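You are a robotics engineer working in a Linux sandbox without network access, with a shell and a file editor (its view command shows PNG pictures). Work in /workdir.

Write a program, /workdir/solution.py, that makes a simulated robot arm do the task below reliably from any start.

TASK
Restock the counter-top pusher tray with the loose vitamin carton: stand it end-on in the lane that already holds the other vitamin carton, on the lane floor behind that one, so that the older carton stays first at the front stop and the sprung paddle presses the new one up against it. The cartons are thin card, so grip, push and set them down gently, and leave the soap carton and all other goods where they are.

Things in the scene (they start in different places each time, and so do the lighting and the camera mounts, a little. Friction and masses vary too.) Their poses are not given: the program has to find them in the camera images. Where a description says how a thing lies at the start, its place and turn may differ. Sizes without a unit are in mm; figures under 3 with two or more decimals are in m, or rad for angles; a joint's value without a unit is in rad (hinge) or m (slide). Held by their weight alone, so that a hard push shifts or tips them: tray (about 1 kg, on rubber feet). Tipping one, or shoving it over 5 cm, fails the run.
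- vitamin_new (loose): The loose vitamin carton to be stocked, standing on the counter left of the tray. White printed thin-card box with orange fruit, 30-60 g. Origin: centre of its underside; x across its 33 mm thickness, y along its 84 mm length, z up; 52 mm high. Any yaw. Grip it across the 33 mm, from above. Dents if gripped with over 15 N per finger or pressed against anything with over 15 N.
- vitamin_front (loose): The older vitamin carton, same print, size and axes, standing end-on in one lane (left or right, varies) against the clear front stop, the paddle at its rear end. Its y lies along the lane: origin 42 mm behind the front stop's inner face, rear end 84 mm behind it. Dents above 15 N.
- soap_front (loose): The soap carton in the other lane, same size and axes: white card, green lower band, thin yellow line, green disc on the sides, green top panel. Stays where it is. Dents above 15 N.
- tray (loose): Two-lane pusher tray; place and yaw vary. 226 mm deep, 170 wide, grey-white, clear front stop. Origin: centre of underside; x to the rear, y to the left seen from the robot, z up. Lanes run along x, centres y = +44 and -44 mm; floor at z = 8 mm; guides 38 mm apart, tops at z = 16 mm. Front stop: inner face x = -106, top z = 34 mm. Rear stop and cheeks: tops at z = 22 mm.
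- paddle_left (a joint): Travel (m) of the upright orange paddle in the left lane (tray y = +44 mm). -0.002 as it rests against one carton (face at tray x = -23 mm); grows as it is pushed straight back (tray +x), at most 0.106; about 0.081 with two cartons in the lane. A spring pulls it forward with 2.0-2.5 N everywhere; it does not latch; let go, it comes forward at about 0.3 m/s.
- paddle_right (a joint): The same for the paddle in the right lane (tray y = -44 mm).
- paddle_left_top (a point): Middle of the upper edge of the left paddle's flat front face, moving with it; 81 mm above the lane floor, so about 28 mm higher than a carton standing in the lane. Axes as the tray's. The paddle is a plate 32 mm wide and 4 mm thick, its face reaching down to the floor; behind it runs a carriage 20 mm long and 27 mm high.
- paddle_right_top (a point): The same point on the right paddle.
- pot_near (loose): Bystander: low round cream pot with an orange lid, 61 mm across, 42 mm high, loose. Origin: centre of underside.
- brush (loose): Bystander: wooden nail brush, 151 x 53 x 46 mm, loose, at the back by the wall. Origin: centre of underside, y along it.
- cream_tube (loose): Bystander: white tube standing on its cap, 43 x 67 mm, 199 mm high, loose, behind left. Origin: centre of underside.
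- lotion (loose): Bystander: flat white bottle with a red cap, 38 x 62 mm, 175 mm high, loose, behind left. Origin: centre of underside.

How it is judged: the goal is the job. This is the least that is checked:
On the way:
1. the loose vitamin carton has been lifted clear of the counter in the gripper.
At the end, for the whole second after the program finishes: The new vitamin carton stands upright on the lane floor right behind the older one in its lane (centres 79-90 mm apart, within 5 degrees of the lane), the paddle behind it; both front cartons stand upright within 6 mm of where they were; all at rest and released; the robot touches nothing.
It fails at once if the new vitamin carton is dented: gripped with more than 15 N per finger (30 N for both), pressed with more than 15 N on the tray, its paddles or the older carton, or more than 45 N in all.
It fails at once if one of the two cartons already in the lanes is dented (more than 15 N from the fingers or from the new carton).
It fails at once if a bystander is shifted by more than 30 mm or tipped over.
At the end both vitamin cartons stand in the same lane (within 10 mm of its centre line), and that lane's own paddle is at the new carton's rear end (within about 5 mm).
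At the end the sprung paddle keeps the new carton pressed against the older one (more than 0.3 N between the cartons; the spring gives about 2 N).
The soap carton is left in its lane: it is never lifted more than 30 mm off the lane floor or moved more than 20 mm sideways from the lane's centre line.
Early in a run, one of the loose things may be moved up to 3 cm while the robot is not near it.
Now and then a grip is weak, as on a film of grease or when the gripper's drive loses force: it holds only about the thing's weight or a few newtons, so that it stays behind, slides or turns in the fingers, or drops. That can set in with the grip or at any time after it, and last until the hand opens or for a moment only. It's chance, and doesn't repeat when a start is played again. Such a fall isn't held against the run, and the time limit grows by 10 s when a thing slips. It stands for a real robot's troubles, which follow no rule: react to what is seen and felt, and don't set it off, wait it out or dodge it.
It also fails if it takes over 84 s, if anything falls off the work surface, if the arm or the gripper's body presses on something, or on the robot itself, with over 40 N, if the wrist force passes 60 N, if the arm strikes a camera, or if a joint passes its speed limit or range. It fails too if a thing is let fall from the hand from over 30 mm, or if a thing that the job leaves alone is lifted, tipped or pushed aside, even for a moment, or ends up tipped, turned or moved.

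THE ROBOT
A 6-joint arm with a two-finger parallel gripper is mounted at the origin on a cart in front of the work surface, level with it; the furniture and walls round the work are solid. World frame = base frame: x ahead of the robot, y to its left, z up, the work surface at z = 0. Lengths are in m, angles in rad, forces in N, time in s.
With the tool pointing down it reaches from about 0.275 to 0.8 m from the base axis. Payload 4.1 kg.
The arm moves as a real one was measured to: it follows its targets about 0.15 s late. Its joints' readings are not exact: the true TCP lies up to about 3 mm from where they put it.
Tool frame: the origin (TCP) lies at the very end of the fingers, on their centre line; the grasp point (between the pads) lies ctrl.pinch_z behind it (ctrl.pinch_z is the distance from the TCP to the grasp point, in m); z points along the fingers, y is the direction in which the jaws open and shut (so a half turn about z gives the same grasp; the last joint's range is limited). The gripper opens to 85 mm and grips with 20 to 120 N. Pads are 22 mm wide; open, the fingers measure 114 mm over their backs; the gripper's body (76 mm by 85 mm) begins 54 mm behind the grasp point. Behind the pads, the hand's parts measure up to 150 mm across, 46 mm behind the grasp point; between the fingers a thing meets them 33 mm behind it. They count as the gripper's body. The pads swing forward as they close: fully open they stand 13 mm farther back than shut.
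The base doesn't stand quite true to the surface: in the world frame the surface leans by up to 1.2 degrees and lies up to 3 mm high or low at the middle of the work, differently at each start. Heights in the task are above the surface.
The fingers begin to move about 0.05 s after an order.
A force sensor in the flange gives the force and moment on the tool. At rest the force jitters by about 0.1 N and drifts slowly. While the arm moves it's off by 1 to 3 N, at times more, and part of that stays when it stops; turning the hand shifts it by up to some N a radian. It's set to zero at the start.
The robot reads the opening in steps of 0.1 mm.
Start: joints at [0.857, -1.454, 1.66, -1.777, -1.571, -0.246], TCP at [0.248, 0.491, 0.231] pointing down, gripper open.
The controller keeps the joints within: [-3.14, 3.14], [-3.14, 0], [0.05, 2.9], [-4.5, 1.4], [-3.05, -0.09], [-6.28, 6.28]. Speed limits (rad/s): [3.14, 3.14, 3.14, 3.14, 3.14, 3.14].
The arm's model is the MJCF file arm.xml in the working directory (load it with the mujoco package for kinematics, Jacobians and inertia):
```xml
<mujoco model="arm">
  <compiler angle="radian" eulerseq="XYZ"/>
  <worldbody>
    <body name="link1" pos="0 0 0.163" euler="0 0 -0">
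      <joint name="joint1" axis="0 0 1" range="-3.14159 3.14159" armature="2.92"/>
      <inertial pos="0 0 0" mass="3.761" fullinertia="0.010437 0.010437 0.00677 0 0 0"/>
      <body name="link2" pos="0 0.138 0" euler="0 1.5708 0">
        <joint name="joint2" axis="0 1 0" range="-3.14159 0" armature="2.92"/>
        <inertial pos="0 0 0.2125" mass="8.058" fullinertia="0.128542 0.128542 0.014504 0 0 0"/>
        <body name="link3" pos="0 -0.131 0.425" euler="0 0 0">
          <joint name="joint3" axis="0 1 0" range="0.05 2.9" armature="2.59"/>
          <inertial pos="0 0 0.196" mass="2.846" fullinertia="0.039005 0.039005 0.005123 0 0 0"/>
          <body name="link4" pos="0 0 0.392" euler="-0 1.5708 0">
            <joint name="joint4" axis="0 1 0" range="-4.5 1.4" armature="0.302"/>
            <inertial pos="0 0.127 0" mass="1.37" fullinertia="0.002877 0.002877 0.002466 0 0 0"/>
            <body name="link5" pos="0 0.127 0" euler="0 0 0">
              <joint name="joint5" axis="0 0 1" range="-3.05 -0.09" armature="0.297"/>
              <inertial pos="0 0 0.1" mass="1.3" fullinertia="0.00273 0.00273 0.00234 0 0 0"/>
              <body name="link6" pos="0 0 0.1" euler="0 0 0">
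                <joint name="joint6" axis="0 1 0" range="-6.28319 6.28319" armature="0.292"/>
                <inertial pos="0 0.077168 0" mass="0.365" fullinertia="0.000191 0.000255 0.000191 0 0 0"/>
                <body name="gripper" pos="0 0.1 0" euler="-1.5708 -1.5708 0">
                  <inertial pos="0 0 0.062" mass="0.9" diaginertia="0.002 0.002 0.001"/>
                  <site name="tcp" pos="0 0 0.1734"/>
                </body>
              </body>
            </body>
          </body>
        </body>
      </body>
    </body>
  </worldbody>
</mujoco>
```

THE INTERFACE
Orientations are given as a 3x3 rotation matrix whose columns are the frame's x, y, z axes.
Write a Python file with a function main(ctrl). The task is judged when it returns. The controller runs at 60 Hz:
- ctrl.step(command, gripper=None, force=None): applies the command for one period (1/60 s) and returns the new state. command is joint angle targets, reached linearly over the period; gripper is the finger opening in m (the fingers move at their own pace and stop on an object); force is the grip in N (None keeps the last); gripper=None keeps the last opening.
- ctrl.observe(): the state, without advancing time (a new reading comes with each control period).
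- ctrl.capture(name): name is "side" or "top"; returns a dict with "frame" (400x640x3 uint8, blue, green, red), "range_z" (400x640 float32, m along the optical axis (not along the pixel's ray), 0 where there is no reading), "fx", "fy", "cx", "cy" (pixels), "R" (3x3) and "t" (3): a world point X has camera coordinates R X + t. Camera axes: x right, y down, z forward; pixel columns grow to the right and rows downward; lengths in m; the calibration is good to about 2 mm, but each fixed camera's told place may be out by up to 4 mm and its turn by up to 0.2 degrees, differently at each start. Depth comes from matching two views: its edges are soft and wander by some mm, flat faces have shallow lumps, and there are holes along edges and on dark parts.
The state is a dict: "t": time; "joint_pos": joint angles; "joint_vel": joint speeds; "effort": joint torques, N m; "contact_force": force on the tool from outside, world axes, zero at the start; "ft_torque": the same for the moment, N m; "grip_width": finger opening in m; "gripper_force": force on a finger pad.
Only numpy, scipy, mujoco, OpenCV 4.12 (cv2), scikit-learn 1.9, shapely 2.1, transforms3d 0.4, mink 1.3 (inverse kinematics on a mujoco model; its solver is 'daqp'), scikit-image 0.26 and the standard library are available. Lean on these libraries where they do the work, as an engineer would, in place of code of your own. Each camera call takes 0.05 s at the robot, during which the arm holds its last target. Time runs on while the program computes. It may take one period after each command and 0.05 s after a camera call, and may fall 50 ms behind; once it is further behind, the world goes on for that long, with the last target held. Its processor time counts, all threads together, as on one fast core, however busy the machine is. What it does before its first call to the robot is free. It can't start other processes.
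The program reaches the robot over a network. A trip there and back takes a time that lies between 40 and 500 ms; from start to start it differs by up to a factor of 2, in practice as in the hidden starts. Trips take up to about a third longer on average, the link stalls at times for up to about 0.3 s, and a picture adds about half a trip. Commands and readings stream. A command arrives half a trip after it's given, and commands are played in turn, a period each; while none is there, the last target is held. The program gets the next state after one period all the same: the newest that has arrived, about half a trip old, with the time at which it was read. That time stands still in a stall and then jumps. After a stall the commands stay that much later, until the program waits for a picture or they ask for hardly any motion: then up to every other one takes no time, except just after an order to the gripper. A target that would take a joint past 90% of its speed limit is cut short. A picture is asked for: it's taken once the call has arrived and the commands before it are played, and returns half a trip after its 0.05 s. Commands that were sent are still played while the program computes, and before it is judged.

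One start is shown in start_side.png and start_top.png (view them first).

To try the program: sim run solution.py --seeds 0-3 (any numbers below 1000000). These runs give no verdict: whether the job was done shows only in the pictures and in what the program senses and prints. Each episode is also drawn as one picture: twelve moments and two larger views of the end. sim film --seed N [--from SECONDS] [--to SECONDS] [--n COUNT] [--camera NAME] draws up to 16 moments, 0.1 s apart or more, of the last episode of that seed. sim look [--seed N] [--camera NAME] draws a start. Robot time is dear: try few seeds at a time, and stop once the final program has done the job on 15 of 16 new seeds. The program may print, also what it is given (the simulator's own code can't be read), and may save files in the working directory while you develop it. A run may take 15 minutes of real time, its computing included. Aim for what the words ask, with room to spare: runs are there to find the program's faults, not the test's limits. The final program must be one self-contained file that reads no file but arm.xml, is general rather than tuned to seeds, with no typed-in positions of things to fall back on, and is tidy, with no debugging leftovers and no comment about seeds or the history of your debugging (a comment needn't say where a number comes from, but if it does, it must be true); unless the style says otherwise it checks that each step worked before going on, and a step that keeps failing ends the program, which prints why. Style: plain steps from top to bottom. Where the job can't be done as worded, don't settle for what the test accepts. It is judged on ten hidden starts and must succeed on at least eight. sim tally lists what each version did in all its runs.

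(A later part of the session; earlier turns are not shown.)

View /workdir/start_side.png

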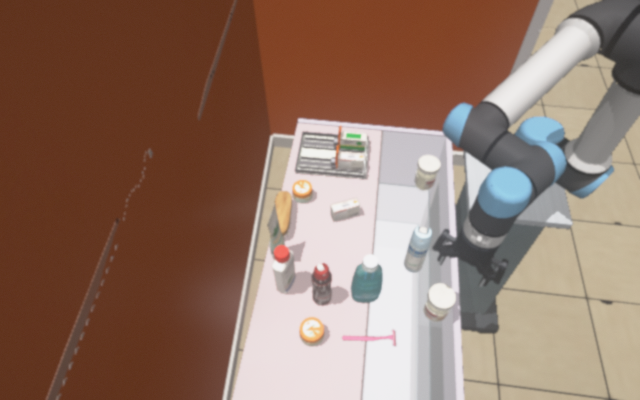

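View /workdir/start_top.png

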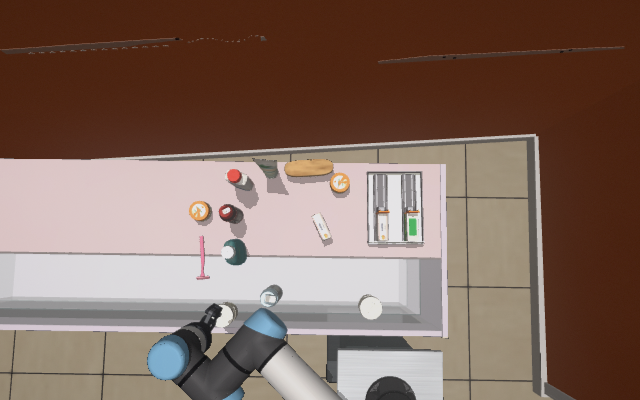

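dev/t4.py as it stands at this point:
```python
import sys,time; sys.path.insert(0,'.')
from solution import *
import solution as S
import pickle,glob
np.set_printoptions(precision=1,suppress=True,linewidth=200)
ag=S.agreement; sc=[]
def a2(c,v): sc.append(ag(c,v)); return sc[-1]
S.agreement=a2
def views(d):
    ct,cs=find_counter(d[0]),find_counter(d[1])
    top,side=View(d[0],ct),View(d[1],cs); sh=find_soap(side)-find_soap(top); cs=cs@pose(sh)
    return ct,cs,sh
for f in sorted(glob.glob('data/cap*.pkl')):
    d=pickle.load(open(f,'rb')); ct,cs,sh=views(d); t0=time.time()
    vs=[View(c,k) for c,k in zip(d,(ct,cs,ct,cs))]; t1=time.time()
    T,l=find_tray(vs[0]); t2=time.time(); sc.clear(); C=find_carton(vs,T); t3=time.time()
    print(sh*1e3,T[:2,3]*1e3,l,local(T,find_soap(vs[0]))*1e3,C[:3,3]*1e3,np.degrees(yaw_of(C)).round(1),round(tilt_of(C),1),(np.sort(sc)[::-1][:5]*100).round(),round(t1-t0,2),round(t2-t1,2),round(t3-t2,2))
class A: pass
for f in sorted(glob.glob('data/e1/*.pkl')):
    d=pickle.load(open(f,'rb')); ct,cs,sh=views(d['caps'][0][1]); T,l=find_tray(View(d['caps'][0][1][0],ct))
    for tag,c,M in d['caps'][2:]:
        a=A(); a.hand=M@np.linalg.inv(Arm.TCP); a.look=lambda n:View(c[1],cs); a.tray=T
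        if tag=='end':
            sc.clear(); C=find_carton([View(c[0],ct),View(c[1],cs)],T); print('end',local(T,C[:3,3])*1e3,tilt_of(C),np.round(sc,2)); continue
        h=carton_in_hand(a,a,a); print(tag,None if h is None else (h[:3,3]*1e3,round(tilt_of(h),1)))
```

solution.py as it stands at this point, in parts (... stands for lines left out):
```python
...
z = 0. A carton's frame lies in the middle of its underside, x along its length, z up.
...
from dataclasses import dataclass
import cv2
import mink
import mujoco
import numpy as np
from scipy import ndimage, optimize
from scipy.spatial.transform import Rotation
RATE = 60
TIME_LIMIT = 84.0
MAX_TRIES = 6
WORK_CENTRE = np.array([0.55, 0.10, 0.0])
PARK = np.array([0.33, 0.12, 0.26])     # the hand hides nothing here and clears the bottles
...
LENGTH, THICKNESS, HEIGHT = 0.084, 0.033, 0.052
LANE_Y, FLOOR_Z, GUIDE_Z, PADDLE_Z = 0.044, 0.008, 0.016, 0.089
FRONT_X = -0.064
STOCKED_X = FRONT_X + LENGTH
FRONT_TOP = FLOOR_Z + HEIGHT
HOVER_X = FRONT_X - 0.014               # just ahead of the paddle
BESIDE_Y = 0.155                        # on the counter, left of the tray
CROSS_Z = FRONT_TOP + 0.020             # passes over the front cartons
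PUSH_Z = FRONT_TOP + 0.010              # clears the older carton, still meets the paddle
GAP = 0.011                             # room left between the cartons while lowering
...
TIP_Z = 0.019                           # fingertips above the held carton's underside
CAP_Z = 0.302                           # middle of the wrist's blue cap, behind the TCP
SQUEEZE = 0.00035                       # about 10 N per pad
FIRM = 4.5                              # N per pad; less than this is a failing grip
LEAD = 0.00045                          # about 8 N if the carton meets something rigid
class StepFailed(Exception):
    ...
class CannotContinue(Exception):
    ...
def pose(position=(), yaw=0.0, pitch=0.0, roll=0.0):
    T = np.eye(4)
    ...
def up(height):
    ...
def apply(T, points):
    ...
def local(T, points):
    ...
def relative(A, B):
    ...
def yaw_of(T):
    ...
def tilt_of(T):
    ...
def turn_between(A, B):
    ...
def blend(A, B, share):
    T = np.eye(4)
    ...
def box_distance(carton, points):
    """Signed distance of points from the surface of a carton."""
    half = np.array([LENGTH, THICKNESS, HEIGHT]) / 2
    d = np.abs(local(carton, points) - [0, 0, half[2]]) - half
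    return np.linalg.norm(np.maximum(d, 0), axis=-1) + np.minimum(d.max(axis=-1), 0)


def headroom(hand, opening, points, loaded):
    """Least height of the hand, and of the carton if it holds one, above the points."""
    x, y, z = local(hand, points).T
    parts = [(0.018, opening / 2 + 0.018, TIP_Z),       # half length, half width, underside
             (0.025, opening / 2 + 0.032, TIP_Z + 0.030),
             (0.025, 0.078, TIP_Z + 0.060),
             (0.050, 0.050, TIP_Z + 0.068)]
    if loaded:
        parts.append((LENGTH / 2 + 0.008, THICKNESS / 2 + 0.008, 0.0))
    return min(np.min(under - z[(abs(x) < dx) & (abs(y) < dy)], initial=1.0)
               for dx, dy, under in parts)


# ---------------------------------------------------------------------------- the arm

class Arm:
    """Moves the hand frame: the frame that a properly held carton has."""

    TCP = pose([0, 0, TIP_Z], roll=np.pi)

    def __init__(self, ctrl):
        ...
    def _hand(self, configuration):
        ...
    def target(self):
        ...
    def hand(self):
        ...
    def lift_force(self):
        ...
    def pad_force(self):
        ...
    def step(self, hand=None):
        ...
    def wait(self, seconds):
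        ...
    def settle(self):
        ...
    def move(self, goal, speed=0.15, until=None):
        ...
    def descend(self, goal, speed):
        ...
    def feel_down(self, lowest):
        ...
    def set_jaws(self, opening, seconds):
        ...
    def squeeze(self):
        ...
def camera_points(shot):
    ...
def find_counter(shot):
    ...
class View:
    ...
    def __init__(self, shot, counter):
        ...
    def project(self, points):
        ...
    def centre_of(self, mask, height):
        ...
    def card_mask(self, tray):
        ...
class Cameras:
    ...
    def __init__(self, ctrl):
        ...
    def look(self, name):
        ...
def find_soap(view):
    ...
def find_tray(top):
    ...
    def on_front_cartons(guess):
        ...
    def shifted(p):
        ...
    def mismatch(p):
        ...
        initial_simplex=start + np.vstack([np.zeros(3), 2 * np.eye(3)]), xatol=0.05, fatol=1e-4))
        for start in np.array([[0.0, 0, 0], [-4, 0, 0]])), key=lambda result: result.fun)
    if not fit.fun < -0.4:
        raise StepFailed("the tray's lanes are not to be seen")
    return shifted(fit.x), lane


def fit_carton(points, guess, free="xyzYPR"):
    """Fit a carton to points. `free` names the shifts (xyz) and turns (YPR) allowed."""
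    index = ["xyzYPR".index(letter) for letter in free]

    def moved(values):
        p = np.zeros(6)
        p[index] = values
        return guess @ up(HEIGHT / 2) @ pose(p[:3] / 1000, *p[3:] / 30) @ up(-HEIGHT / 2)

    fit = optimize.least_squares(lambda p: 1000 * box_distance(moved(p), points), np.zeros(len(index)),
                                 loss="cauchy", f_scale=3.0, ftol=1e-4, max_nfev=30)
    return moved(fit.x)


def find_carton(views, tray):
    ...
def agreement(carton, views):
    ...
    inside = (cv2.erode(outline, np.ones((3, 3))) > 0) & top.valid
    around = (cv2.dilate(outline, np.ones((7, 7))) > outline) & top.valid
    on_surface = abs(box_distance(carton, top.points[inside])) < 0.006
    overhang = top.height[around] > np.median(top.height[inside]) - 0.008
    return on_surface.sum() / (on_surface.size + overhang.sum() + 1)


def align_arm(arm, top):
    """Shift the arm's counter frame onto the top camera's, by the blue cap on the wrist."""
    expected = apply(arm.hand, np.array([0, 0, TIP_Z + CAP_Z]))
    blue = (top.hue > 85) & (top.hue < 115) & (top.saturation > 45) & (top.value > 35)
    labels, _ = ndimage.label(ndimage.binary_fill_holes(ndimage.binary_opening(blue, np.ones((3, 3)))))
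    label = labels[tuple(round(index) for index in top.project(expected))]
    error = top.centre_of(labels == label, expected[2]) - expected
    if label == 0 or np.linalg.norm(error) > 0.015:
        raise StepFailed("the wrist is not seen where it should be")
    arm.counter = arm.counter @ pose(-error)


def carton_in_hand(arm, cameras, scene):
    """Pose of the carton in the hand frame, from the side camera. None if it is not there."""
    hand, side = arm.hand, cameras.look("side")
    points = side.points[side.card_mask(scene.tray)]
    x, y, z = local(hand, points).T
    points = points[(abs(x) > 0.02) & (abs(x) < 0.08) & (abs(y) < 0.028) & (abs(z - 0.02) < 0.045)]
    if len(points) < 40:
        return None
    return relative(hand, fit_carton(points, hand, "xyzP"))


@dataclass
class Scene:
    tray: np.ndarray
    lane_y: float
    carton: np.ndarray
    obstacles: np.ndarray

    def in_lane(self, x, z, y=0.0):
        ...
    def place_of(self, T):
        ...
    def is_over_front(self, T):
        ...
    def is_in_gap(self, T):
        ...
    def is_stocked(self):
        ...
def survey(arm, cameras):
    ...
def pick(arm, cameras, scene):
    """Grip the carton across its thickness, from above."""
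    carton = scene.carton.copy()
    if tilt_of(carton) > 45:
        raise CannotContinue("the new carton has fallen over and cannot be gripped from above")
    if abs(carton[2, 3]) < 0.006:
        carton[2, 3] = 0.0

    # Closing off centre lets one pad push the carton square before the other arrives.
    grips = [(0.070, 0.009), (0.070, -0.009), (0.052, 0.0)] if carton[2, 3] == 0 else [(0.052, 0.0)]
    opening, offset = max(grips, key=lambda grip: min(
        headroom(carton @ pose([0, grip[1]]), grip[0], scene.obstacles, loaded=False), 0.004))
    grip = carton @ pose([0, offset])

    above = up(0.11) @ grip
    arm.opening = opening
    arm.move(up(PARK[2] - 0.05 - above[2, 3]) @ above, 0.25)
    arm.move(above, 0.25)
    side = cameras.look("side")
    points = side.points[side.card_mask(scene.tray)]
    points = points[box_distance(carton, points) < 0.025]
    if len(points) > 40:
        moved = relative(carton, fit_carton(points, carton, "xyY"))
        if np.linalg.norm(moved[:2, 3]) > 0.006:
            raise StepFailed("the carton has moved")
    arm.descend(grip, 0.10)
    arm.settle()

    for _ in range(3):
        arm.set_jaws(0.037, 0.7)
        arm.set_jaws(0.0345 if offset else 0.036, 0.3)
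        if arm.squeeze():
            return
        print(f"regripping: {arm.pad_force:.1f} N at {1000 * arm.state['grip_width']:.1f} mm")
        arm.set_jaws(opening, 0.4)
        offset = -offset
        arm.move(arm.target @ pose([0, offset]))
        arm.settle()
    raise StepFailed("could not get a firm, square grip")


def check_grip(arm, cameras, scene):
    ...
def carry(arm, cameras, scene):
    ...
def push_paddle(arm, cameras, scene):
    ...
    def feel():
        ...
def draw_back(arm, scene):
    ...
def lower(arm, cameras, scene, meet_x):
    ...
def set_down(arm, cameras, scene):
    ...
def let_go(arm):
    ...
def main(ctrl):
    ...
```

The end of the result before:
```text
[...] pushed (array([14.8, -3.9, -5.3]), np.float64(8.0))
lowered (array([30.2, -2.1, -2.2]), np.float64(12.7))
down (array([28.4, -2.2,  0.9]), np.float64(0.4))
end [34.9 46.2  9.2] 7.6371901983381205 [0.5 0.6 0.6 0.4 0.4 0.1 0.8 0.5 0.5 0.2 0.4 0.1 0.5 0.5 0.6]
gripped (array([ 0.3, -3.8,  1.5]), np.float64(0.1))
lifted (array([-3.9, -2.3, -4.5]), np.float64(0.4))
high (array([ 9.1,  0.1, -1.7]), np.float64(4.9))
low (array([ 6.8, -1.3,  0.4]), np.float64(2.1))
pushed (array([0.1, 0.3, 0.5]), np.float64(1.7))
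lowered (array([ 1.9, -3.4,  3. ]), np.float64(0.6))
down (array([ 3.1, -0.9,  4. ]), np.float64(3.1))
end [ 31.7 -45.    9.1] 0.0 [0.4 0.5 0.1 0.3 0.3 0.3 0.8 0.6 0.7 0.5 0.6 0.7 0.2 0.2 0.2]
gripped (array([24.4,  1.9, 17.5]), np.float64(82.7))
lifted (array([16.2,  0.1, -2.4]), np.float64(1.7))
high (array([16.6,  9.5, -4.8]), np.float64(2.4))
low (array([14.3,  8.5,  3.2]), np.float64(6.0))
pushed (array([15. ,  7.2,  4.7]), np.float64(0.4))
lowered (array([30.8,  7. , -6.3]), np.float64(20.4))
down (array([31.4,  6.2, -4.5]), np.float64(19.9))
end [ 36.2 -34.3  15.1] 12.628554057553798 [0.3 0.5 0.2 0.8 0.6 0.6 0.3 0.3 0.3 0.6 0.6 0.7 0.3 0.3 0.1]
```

```bash
cd /workdir; cat > dev/t5.py <<'E'
import sys,time; sys.path.insert(0,'.')
from solution import *
import pickle,glob
np.set_printoptions(precision=0,suppress=True,linewidth=200)
rows=[]
for f in sorted(glob.glob('data/e1/*.pkl')):
    d=pickle.load(open(f,'rb')); cs=find_counter(d['caps'][0][1][1]); r=[];r2=[]
    for tag,c,M in d['caps'][1:7]:
        v=View(c[1],cs); w,u=[int(a) for a in v.project(M[:3,3])]; z0=local(v.camera,M[:3,3])[2]
        sl=np.s_[w-30:w+22,u-26:u+26]; z=c[1]['range_z'][sl]
        hv=cv2.applyColorMap(np.clip((z-z0+.08)/.22*255,0,255).astype(np.uint8),cv2.COLORMAP_TURBO); hv[z==0]=0
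        r.append(cv2.resize(c[1]['frame'][sl],None,fx=6,fy=6,interpolation=0)); r2.append(cv2.resize(hv,None,fx=6,fy=6,interpolation=0))
    rows+=[np.hstack(r),np.hstack(r2)]
cv2.imwrite('pics/v.png',np.vstack(rows))
d=pickle.load(open(sorted(glob.glob('data/cap*.pkl'))[1],'rb')); v=View(d[0],find_counter(d[0])); w,u=[int(a) for a in v.project(np.array([.603,.238,.05]))]
print(np.where(v.valid,v.height*1e3,np.nan)[w-19:w+19:2,u-12:u+13])
E
python dev/t5.py
```

View /workdir/pics/v.png

```text
[[-4. -4. -2.  2.  2.  6. -2. -4. -7. -8. -1.  0. -1.  3.  0.  0. -0.  2. -1. -1.  2. -2. -5. -1. -3.]
 [-3. -2.  0.  5. -1.  3.  1.  3. -2. -2.  4. -3.  0.  0. -4.  5. -4. -3. -1. -7. -0. -3. -5. -2. -3.]
 [-7. -2. -1. -5.  1.  2.  2.  2. -2.  4. -1.  5.  4.  0. -1.  2.  2. -1. -1. -1. -2. -4. -3.  3. -4.]
 [ 4. -5. -5. -2. -1. -3. -1.  5.  5. 13. 16. 15. 11. 10.  2.  5.  8. 10. -2. -2. -1.  6. -3. -0.  2.]
 [-5. -3.  1. -2.  2.  1.  4.  9. 30. 43. 51. 48. 48. 43. 42. 39. 34. 26. 14.  7. -0.  2. -3. -1.  3.]
 [-4. -3.  0.  1.  5.  4.  4. 11. 34. 48. 55. 56. 54. 57. 57. 48. 45. 33. 12.  1. -1. -1. -1. -8. -2.]
 [ 1. -8.  7. -0.  1.  1.  8. 14. 31. 44. 56. 60. 55. 60. 55. 54. 44. 28. 19.  4. -2.  1. -3.  2. -4.]
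 [-4.  1. -2. -2. -5.  3.  5. 17. 32. 45. 54. 60. 56. 61. 52. 50. 51. 32. 18.  2. -2. -3.  3.  2.  2.]
 [-1. -3.  5.  2.  0.  2.  8. 21. 33. 43. 62. 58. 59. 53. 54. 60. 52. 40. 14.  0.  2.  3.  2.  2.  1.]
 [ 5.  2.  1.  3. -1. 11. 18. nan 41. 55. 49. 56. 58. 53. 52. 59. 50. 33. 18. -1.  3. -1.  4. -5.  2.]
 [-6.  4. -2.  5.  2. 11. nan 40. 51. 57. 57. 58. 56. 58. 49. 52. 48. 41. 17.  5.  1.  0.  1.  2. -1.]
 [ 3.  4. -1.  2.  2. 16. 28. 43. 54. 56. 51. 54. 56. 54. 54. 55. 48. 39. 13.  5. -5. -6.  1. -2. -2.]
 [-1.  1.  2.  0.  1. 13. nan 45. 50. 55. 56. 60. 54. 54. 54. 50. 45. 35. 14.  1.  3.  6.  1. -6. -0.]
 [ 0.  2.  2.  3.  1. 14. nan 43. 49. 53. 55. 59. 54. 54. 57. 52. 40. 15.  9. -2. -2.  1.  2. -4. -4.]
 [ 5. -1.  0. -2.  1. 10. nan 41. 49. 53. 49. 49. 56. 54. 59. 53. 29. 12.  0. -1.  4. -2.  4.  4.  1.]
 [ 1. -2.  0. -6.  3.  7. 23. 32. 50. 51. 52. 55. 51. 51. 47. 40. 19.  4.  1. -4. -2. -3.  1.  3.  3.]
 [-0.  5. -0. -3. -0.  6.  7. 23. 28. 37. 40. 37. 39. 32. 27. 22. nan  6.  6. -0.  1.  6.  0.  5. -4.]
 [ 1.  6.  1. -2.  1.  5.  1.  1.  4.  6. 11.  8. 13.  8. -1.  5.  5.  5. -2.  1. -1.  0.  4.  1.  2.]
 [-0.  3.  4. -2. -0. -1.  4.  5.  4.  4.  2.  4.  5. 11.  6.  6. -1. -3.  4.  2.  3. -1.  4.  0. -6.]]
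```

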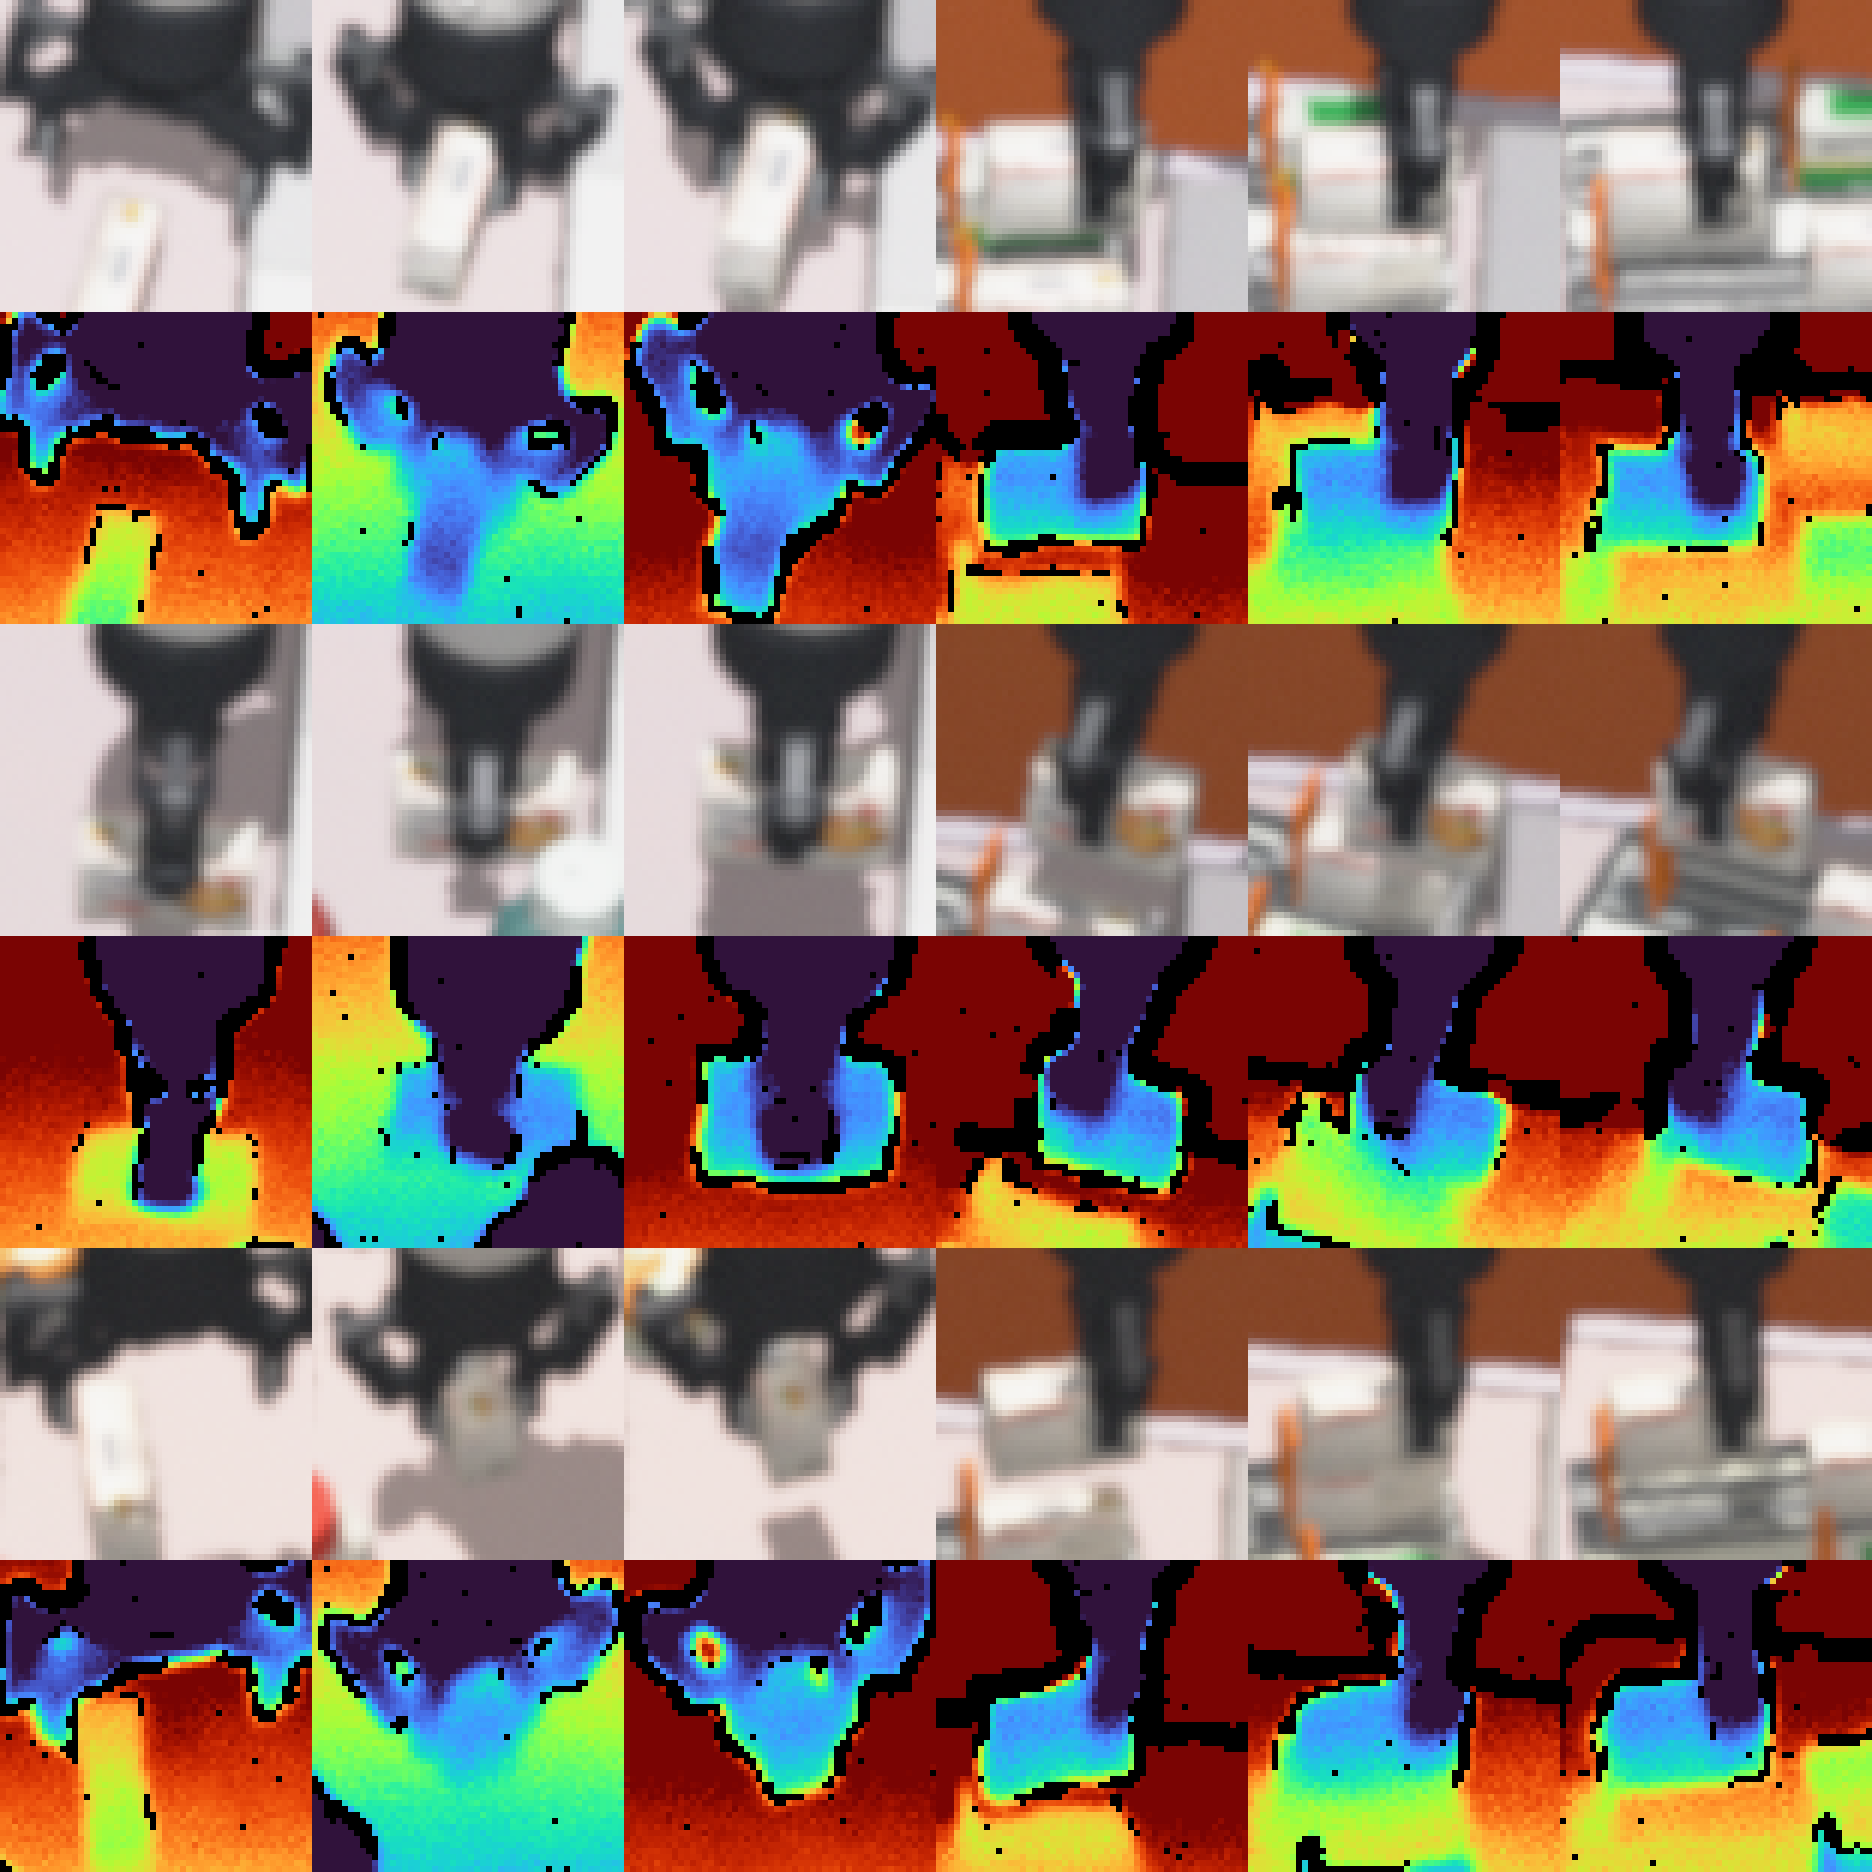

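```bash
cd /workdir; python - <<'E'
s=open('solution.py').read()
a=s.index("def fit_carton("); b=s.index("def align_arm(")
s=s[:a]+'''class Patch:
    """The part of a depth picture round a point, to be compared with a drawn carton.

    The camera blurs depth across edges, so the drawing is blurred in the same way.
    """

    def __init__(self, view, centre, tray, hand=None):
        shot, half = view.shot, 26
        row, column = (int(np.clip(index, half, size - half))
                       for index, size in zip(view.project(centre), view.valid.shape))
        window = np.s_[row - half:row + half, column - half:column + half]
        v, u = np.mgrid[-half:half:0.5, -half:half:0.5] - 0.25
        rays = [(column + u - shot["cx"]) / shot["fx"], (row + v - shot["cy"]) / shot["fy"], np.ones(u.shape)]
        self.eye = view.camera[:3, 3]
        self.rays = (view.camera[:3, :3] @ np.reshape(rays, (3, -1))).astype(np.float32)
        self.shape = u.shape

        counter = (-self.eye[2] / self.rays[2]).reshape(self.shape).astype(np.float32)
        fixed = [counter, self.cast(tray, (0.226, 0.170, FLOOR_Z + 0.002))]
        fixed += [self.cast(tray @ pose([FRONT_X, y, FLOOR_Z])) for y in (LANE_Y, -LANE_Y)]
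        self.behind = np.min(fixed, axis=0)
        self.seen = np.minimum(shot["range_z"][window], counter[::2, ::2] + 0.006)
        self.use = view.valid[window].copy()
        if hand is not None:
            for length, width, under in hand_parts(THICKNESS):
                part = self.cast(hand @ up(under), (length, width, 0.05))[::2, ::2]
                self.use &= ~np.isfinite(part)

    def cast(self, base, size=(LENGTH, THICKNESS, HEIGHT)):
        """Depth at which each ray meets a box that stands on `base`; infinite if it misses."""
        half = np.float32(size)[:, None] / 2
        eye = np.float32(local(base @ up(size[2] / 2), self.eye))[:, None]
        inverse = 1 / (np.float32(base[:3, :3].T) @ self.rays + np.float32(1e-9))
        middle, spread = -eye * inverse, half * abs(inverse)
        near, far = (middle - spread).max(axis=0), (middle + spread).min(axis=0)
        return np.where(near < far, near, np.float32(np.inf)).reshape(self.shape)

    def errors(self, carton):
        """Drawn less seen depth, in mm."""
        drawn = cv2.resize(np.minimum(self.cast(carton), self.behind), None, fx=0.5, fy=0.5)
        return 1000 * (cv2.GaussianBlur(drawn, (0, 0), 1.2) - self.seen)

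    def agreement(self, carton, border=3):
        """Share of the pixels on and just round the carton that are as they should be."""
        near = (self.cast(carton) < self.behind)[::2, ::2]
        near = (ndimage.binary_dilation(near, iterations=border) if border else near) & self.use
        return np.sum(abs(self.errors(carton)[near]) < 10) / (near.sum() + 1)


def fit_carton(patches, guess, free="xyzYPR"):
    """Fit a carton to depth patches. `free` names the shifts (xyz) and turns (YPR) allowed."""
    index = ["xyzYPR".index(letter) for letter in free]

    def moved(values):
        p = np.zeros(6)
        p[index] = values
        return guess @ up(HEIGHT / 2) @ pose(p[:3] / 1000, *p[3:] / 30) @ up(-HEIGHT / 2)

    def errors(values):
        carton = moved(values)
        return np.concatenate([patch.errors(carton)[patch.use] for patch in patches]).astype(float)

    fit = optimize.least_squares(errors, np.zeros(len(index)), lambda p: optimize.approx_fprime(p, errors, 1.0),
                                 loss="soft_l1", f_scale=5.0, ftol=3e-4, max_nfev=15)
    return moved(fit.x)


def find_carton(views, tray):
    """The new carton's pose, wherever and however it lies. The first view is from the top."""
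    top = views[0]
    mask = top.card_mask(tray)
    labels, count = ndimage.label(ndimage.binary_opening(ndimage.binary_closing(mask), np.ones((4, 4))))
    guesses = []
    for label in range(1, count + 1):
        blob = top.points[(labels == label) & mask]
        if not 110 < len(blob) < 900:
            continue
        centre = np.append(blob[:, :2].mean(axis=0), np.percentile(blob[:, 2], 65))
        along = np.linalg.svd(blob - blob.mean(axis=0), full_matrices=False)[2][0]
        along *= np.sign(along @ tray[:3, 0])
        face = pose(centre, np.arctan2(along[1], along[0]), -np.arcsin(along[2]))
        patch = Patch(top, centre, tray)
        for middle in (face @ up(-HEIGHT / 2),
                       face @ pose([0, 0, -THICKNESS / 2], roll=np.pi / 2),
                       face @ pose([0, 0, -LENGTH / 2], pitch=np.pi / 2)):
            guess = middle @ up(-HEIGHT / 2)
            guesses.append((patch.agreement(guess), guess))

    best, carton, patches = 0.0, None, None
    for _, guess in sorted(guesses, key=lambda item: -item[0])[:4]:
        near = [Patch(view, apply(guess, np.array([0, 0, HEIGHT / 2])), tray) for view in views]
        fitted = fit_carton(near[:2], guess)
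        score = near[0].agreement(fitted)
        if score > best:
            best, carton, patches = score, fitted, near
        if best > 0.85:
            break
    if best < 0.6:
        raise StepFailed("the new carton is not to be seen")
    if tilt_of(carton) < 7:
        return fit_carton(patches, pose(carton[:3, 3], yaw_of(carton)), "xyzY")
    return fit_carton(patches, carton)


'''+s[b:]
a=s.index("def carton_in_hand("); b=s.index("@dataclass")
s=s[:a]+'''def carton_in_hand(arm, cameras, scene):
    """Pose of the carton in the hand frame, from the side camera. None if it is not there."""
    hand = arm.hand
    patch = Patch(cameras.look("side"), apply(hand, np.array([0, 0, HEIGHT / 2])), scene.tray, hand)
    carton = fit_carton([patch], hand, "xzP")
    return relative(hand, carton) if patch.agreement(carton, border=0) > 0.35 else None


'''+s[b:]
a=s.index("def headroom("); b=s.index("# ---------------------------------------------------------------------------- the arm")
s=s[:a]+'''def hand_parts(opening):
    """Boxes round the pads, the links and the body: length, width, height of the underside."""
    return [(0.032, opening + 0.036, TIP_Z - 0.003),
            (0.042, opening + 0.064, TIP_Z + 0.030),
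            (0.042, 0.156, TIP_Z + 0.060),
            (0.090, 0.090, TIP_Z + 0.068)]


def headroom(hand, opening, points, loaded):
    """Least height of the hand, and of the carton if it holds one, above the points."""
    x, y, z = local(hand, points).T
    parts = hand_parts(opening) + [(LENGTH + 0.016, THICKNESS + 0.016, 0.0)] * loaded
    return min(np.min(under - z[(abs(x) < length / 2) & (abs(y) < width / 2)], initial=1.0)
               for length, width, under in parts)


'''+s[b:]
a=s.index('    side = cameras.look("side")\n    points = side'); b=s.index("    arm.descend(grip")
s=s[:a]+'''    patch = Patch(cameras.look("side"), apply(carton, np.array([0, 0, HEIGHT / 2])), scene.tray, above)
    if np.linalg.norm(relative(carton, fit_carton([patch], carton, "xy"))[:2, 3]) > 0.006:
        raise StepFailed("the carton has moved")
'''+s[b:]
open('solution.py','w').write(s)
t=open('dev/t4.py').read()
t=t.replace("ag=S.agreement","ag=S.Patch.agreement").replace("def a2(c,v): sc.append(ag(c,v))","def a2(*a,**k): sc.append(ag(*a,**k))").replace("S.agreement=a2","S.Patch.agreement=a2").replace("round(tilt_of(h),1)))","round(tilt_of(h),1)),sc[-1].round(2))")
open('dev/t4.py','w').write(t)
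E
python dev/t4.py
```

```text
[3.4 4.6 0. ] [565.2 -43.8] 0.044 [-61.2 -44.9  60. ] [482.9 248.8   0.3] 80.5 0.0 [90. 87. 71. 54. 23.] 0.03 0.08 0.15
[ 0.5 -0.8  0. ] [559.2 -41.8] -0.044 [-60.8  42.8  60. ] [604.1 239.8  -3.4] -4.7 0.0 [79. 78. 77. 72. 59.] 0.02 0.07 0.14
[  2.1 -10.5   0. ] [573.4  21.5] -0.044 [-60.   41.6  60. ] [576.5 314.3  -2.3] -77.9 0.0 [89. 72. 68. 48. 27.] 0.02 0.08 0.08
[-5.4  6.4  0. ] [566.9 -29.1] -0.044 [-61.4  43.7  60. ] [485.7 341.9  -1.1] 1.5 0.0 [91. 77. 76. 51. 42.] 0.02 0.1 0.08
[-0.9  6.   0. ] [590.8  79.3] 0.044 [-59.2 -44.7  60. ] [478.2 290.8  -1.3] -91.6 0.0 [89. 86. 68. 54. 39.] 0.02 0.08 0.05
[ 1.1 -0.1  0. ] [583.2  32. ] 0.044 [-60.8 -45.7  60. ] [600.8 317.1  -3.9] -88.8 0.0 [90. 90. 70. 55. 30.] 0.02 0.08 0.07
[-1.3 -2.2  0. ] [584.9  14.2] -0.044 [-60.3  42.8  60. ] [541.9 290.2  -1.3] -44.9 0.0 [93. 85. 74. 50. 29.] 0.02 0.08 0.07
[ 5.9 -4.2  0. ] [577.3 -41.1] 0.044 [-59.5 -44.6  60. ] [512.2 290.9  -3.4] 27.9 0.0 [95. 94. 78. 55. 24.] 0.02 0.08 0.07
[12.  -4.6  0. ] [571.   12.7] 0.044 [-60.4 -44.   60. ] [544.7 172.9  -0.4] -35.9 0.0 [93. 81. 73. 50. 28.] 0.02 0.07 0.06
[-1.7  1.   0. ] [586.1 -29.8] 0.044 [-59.4 -45.4  60. ] [511.5 280.6   1.5] -75.0 0.0 [90. 88. 72. 52. 50.] 0.02 0.07 0.06
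[ 0.7 -1.8  0. ] [554.4   4.9] 0.044 [-61.5 -45.8  60. ] [499.4 202.6  -0.7] -89.9 0.0 [81. 79. 68. 67. 52.] 0.02 0.08 0.14
[ 0.8 -7.3  0. ] [586.2  -5.3] 0.044 [-59.2 -45.4  60. ] [541.1 190.5  -4.1] -48.4 0.0 [93. 89. 68. 54. 35.] 0.02 0.07 0.06
gripped (array([12.9, -0. ,  0.3]), np.float64(0.7)) 0.76
lifted None 0.18
high (array([16.1,  0. ,  3. ]), np.float64(3.5)) 0.88
low (array([24.7,  0. , -1.6]), np.float64(2.2)) 0.77
pushed (array([18.4, -0. ,  2.6]), np.float64(2.2)) 0.68
lowered (array([22.8,  0. ,  2.8]), np.float64(2.6)) 0.94
down (array([21.2,  0. ,  9. ]), np.float64(17.2)) 0.84
end [19.5 40.8 10.6] 10.876545565976537 [0.2 0.2 0.2 0.1 0.1 0.1 0.7 0.5 0.7 0.2 0.2 0.2 0.2 0.3 0.2 0.8 0.7 0.5 0.4]
gripped (array([-1.3,  0. , -0. ]), np.float64(1.5)) 0.58
lifted (array([-1.3, -0. ,  8.2]), np.float64(3.0)) 0.75
high (array([ 1.9, -0. ,  3.4]), np.float64(2.8)) 0.72
low (array([0.6, 0. , 7. ]), np.float64(2.5)) 0.82
pushed (array([-3.7, -0. ,  0.3]), np.float64(8.8)) 0.87
lowered (array([-0.,  0., -0.]), np.float64(0.0)) 0.84
down (array([-3.9,  0. , -1. ]), np.float64(3.9)) 0.87
end [ 28.1 -42.8   6.9] 0.0 [0.2 0.2 0.1 0.5 0.3 0.2 0.8 0.5 0.7 0.3 0.5 0.3 0.8 0.7 0.6 0.5]
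gripped (array([14.8, -0. , -1.6]), np.float64(2.1)) 0.96
lifted (array([ 8.6, -0. ,  4.2]), np.float64(11.1)) 0.75
high None 0.14
low None 0.34
pushed (array([23.2, -0. , -6.3]), np.float64(1.7)) 0.5
lowered (array([ 34.8,  -0. , -12.4]), np.float64(14.7)) 0.61
down (array([30.8,  0. , -3.2]), np.float64(8.0)) 0.69
end [ 33.2 -39.3  13.6] 8.537736462515939e-07 [0.2 0.2 0.2 0.8 0.5 0.7 0.1 0.2 0.1 0.4 0.5 0.4 0.1 0.2 0.1 0.8]
```

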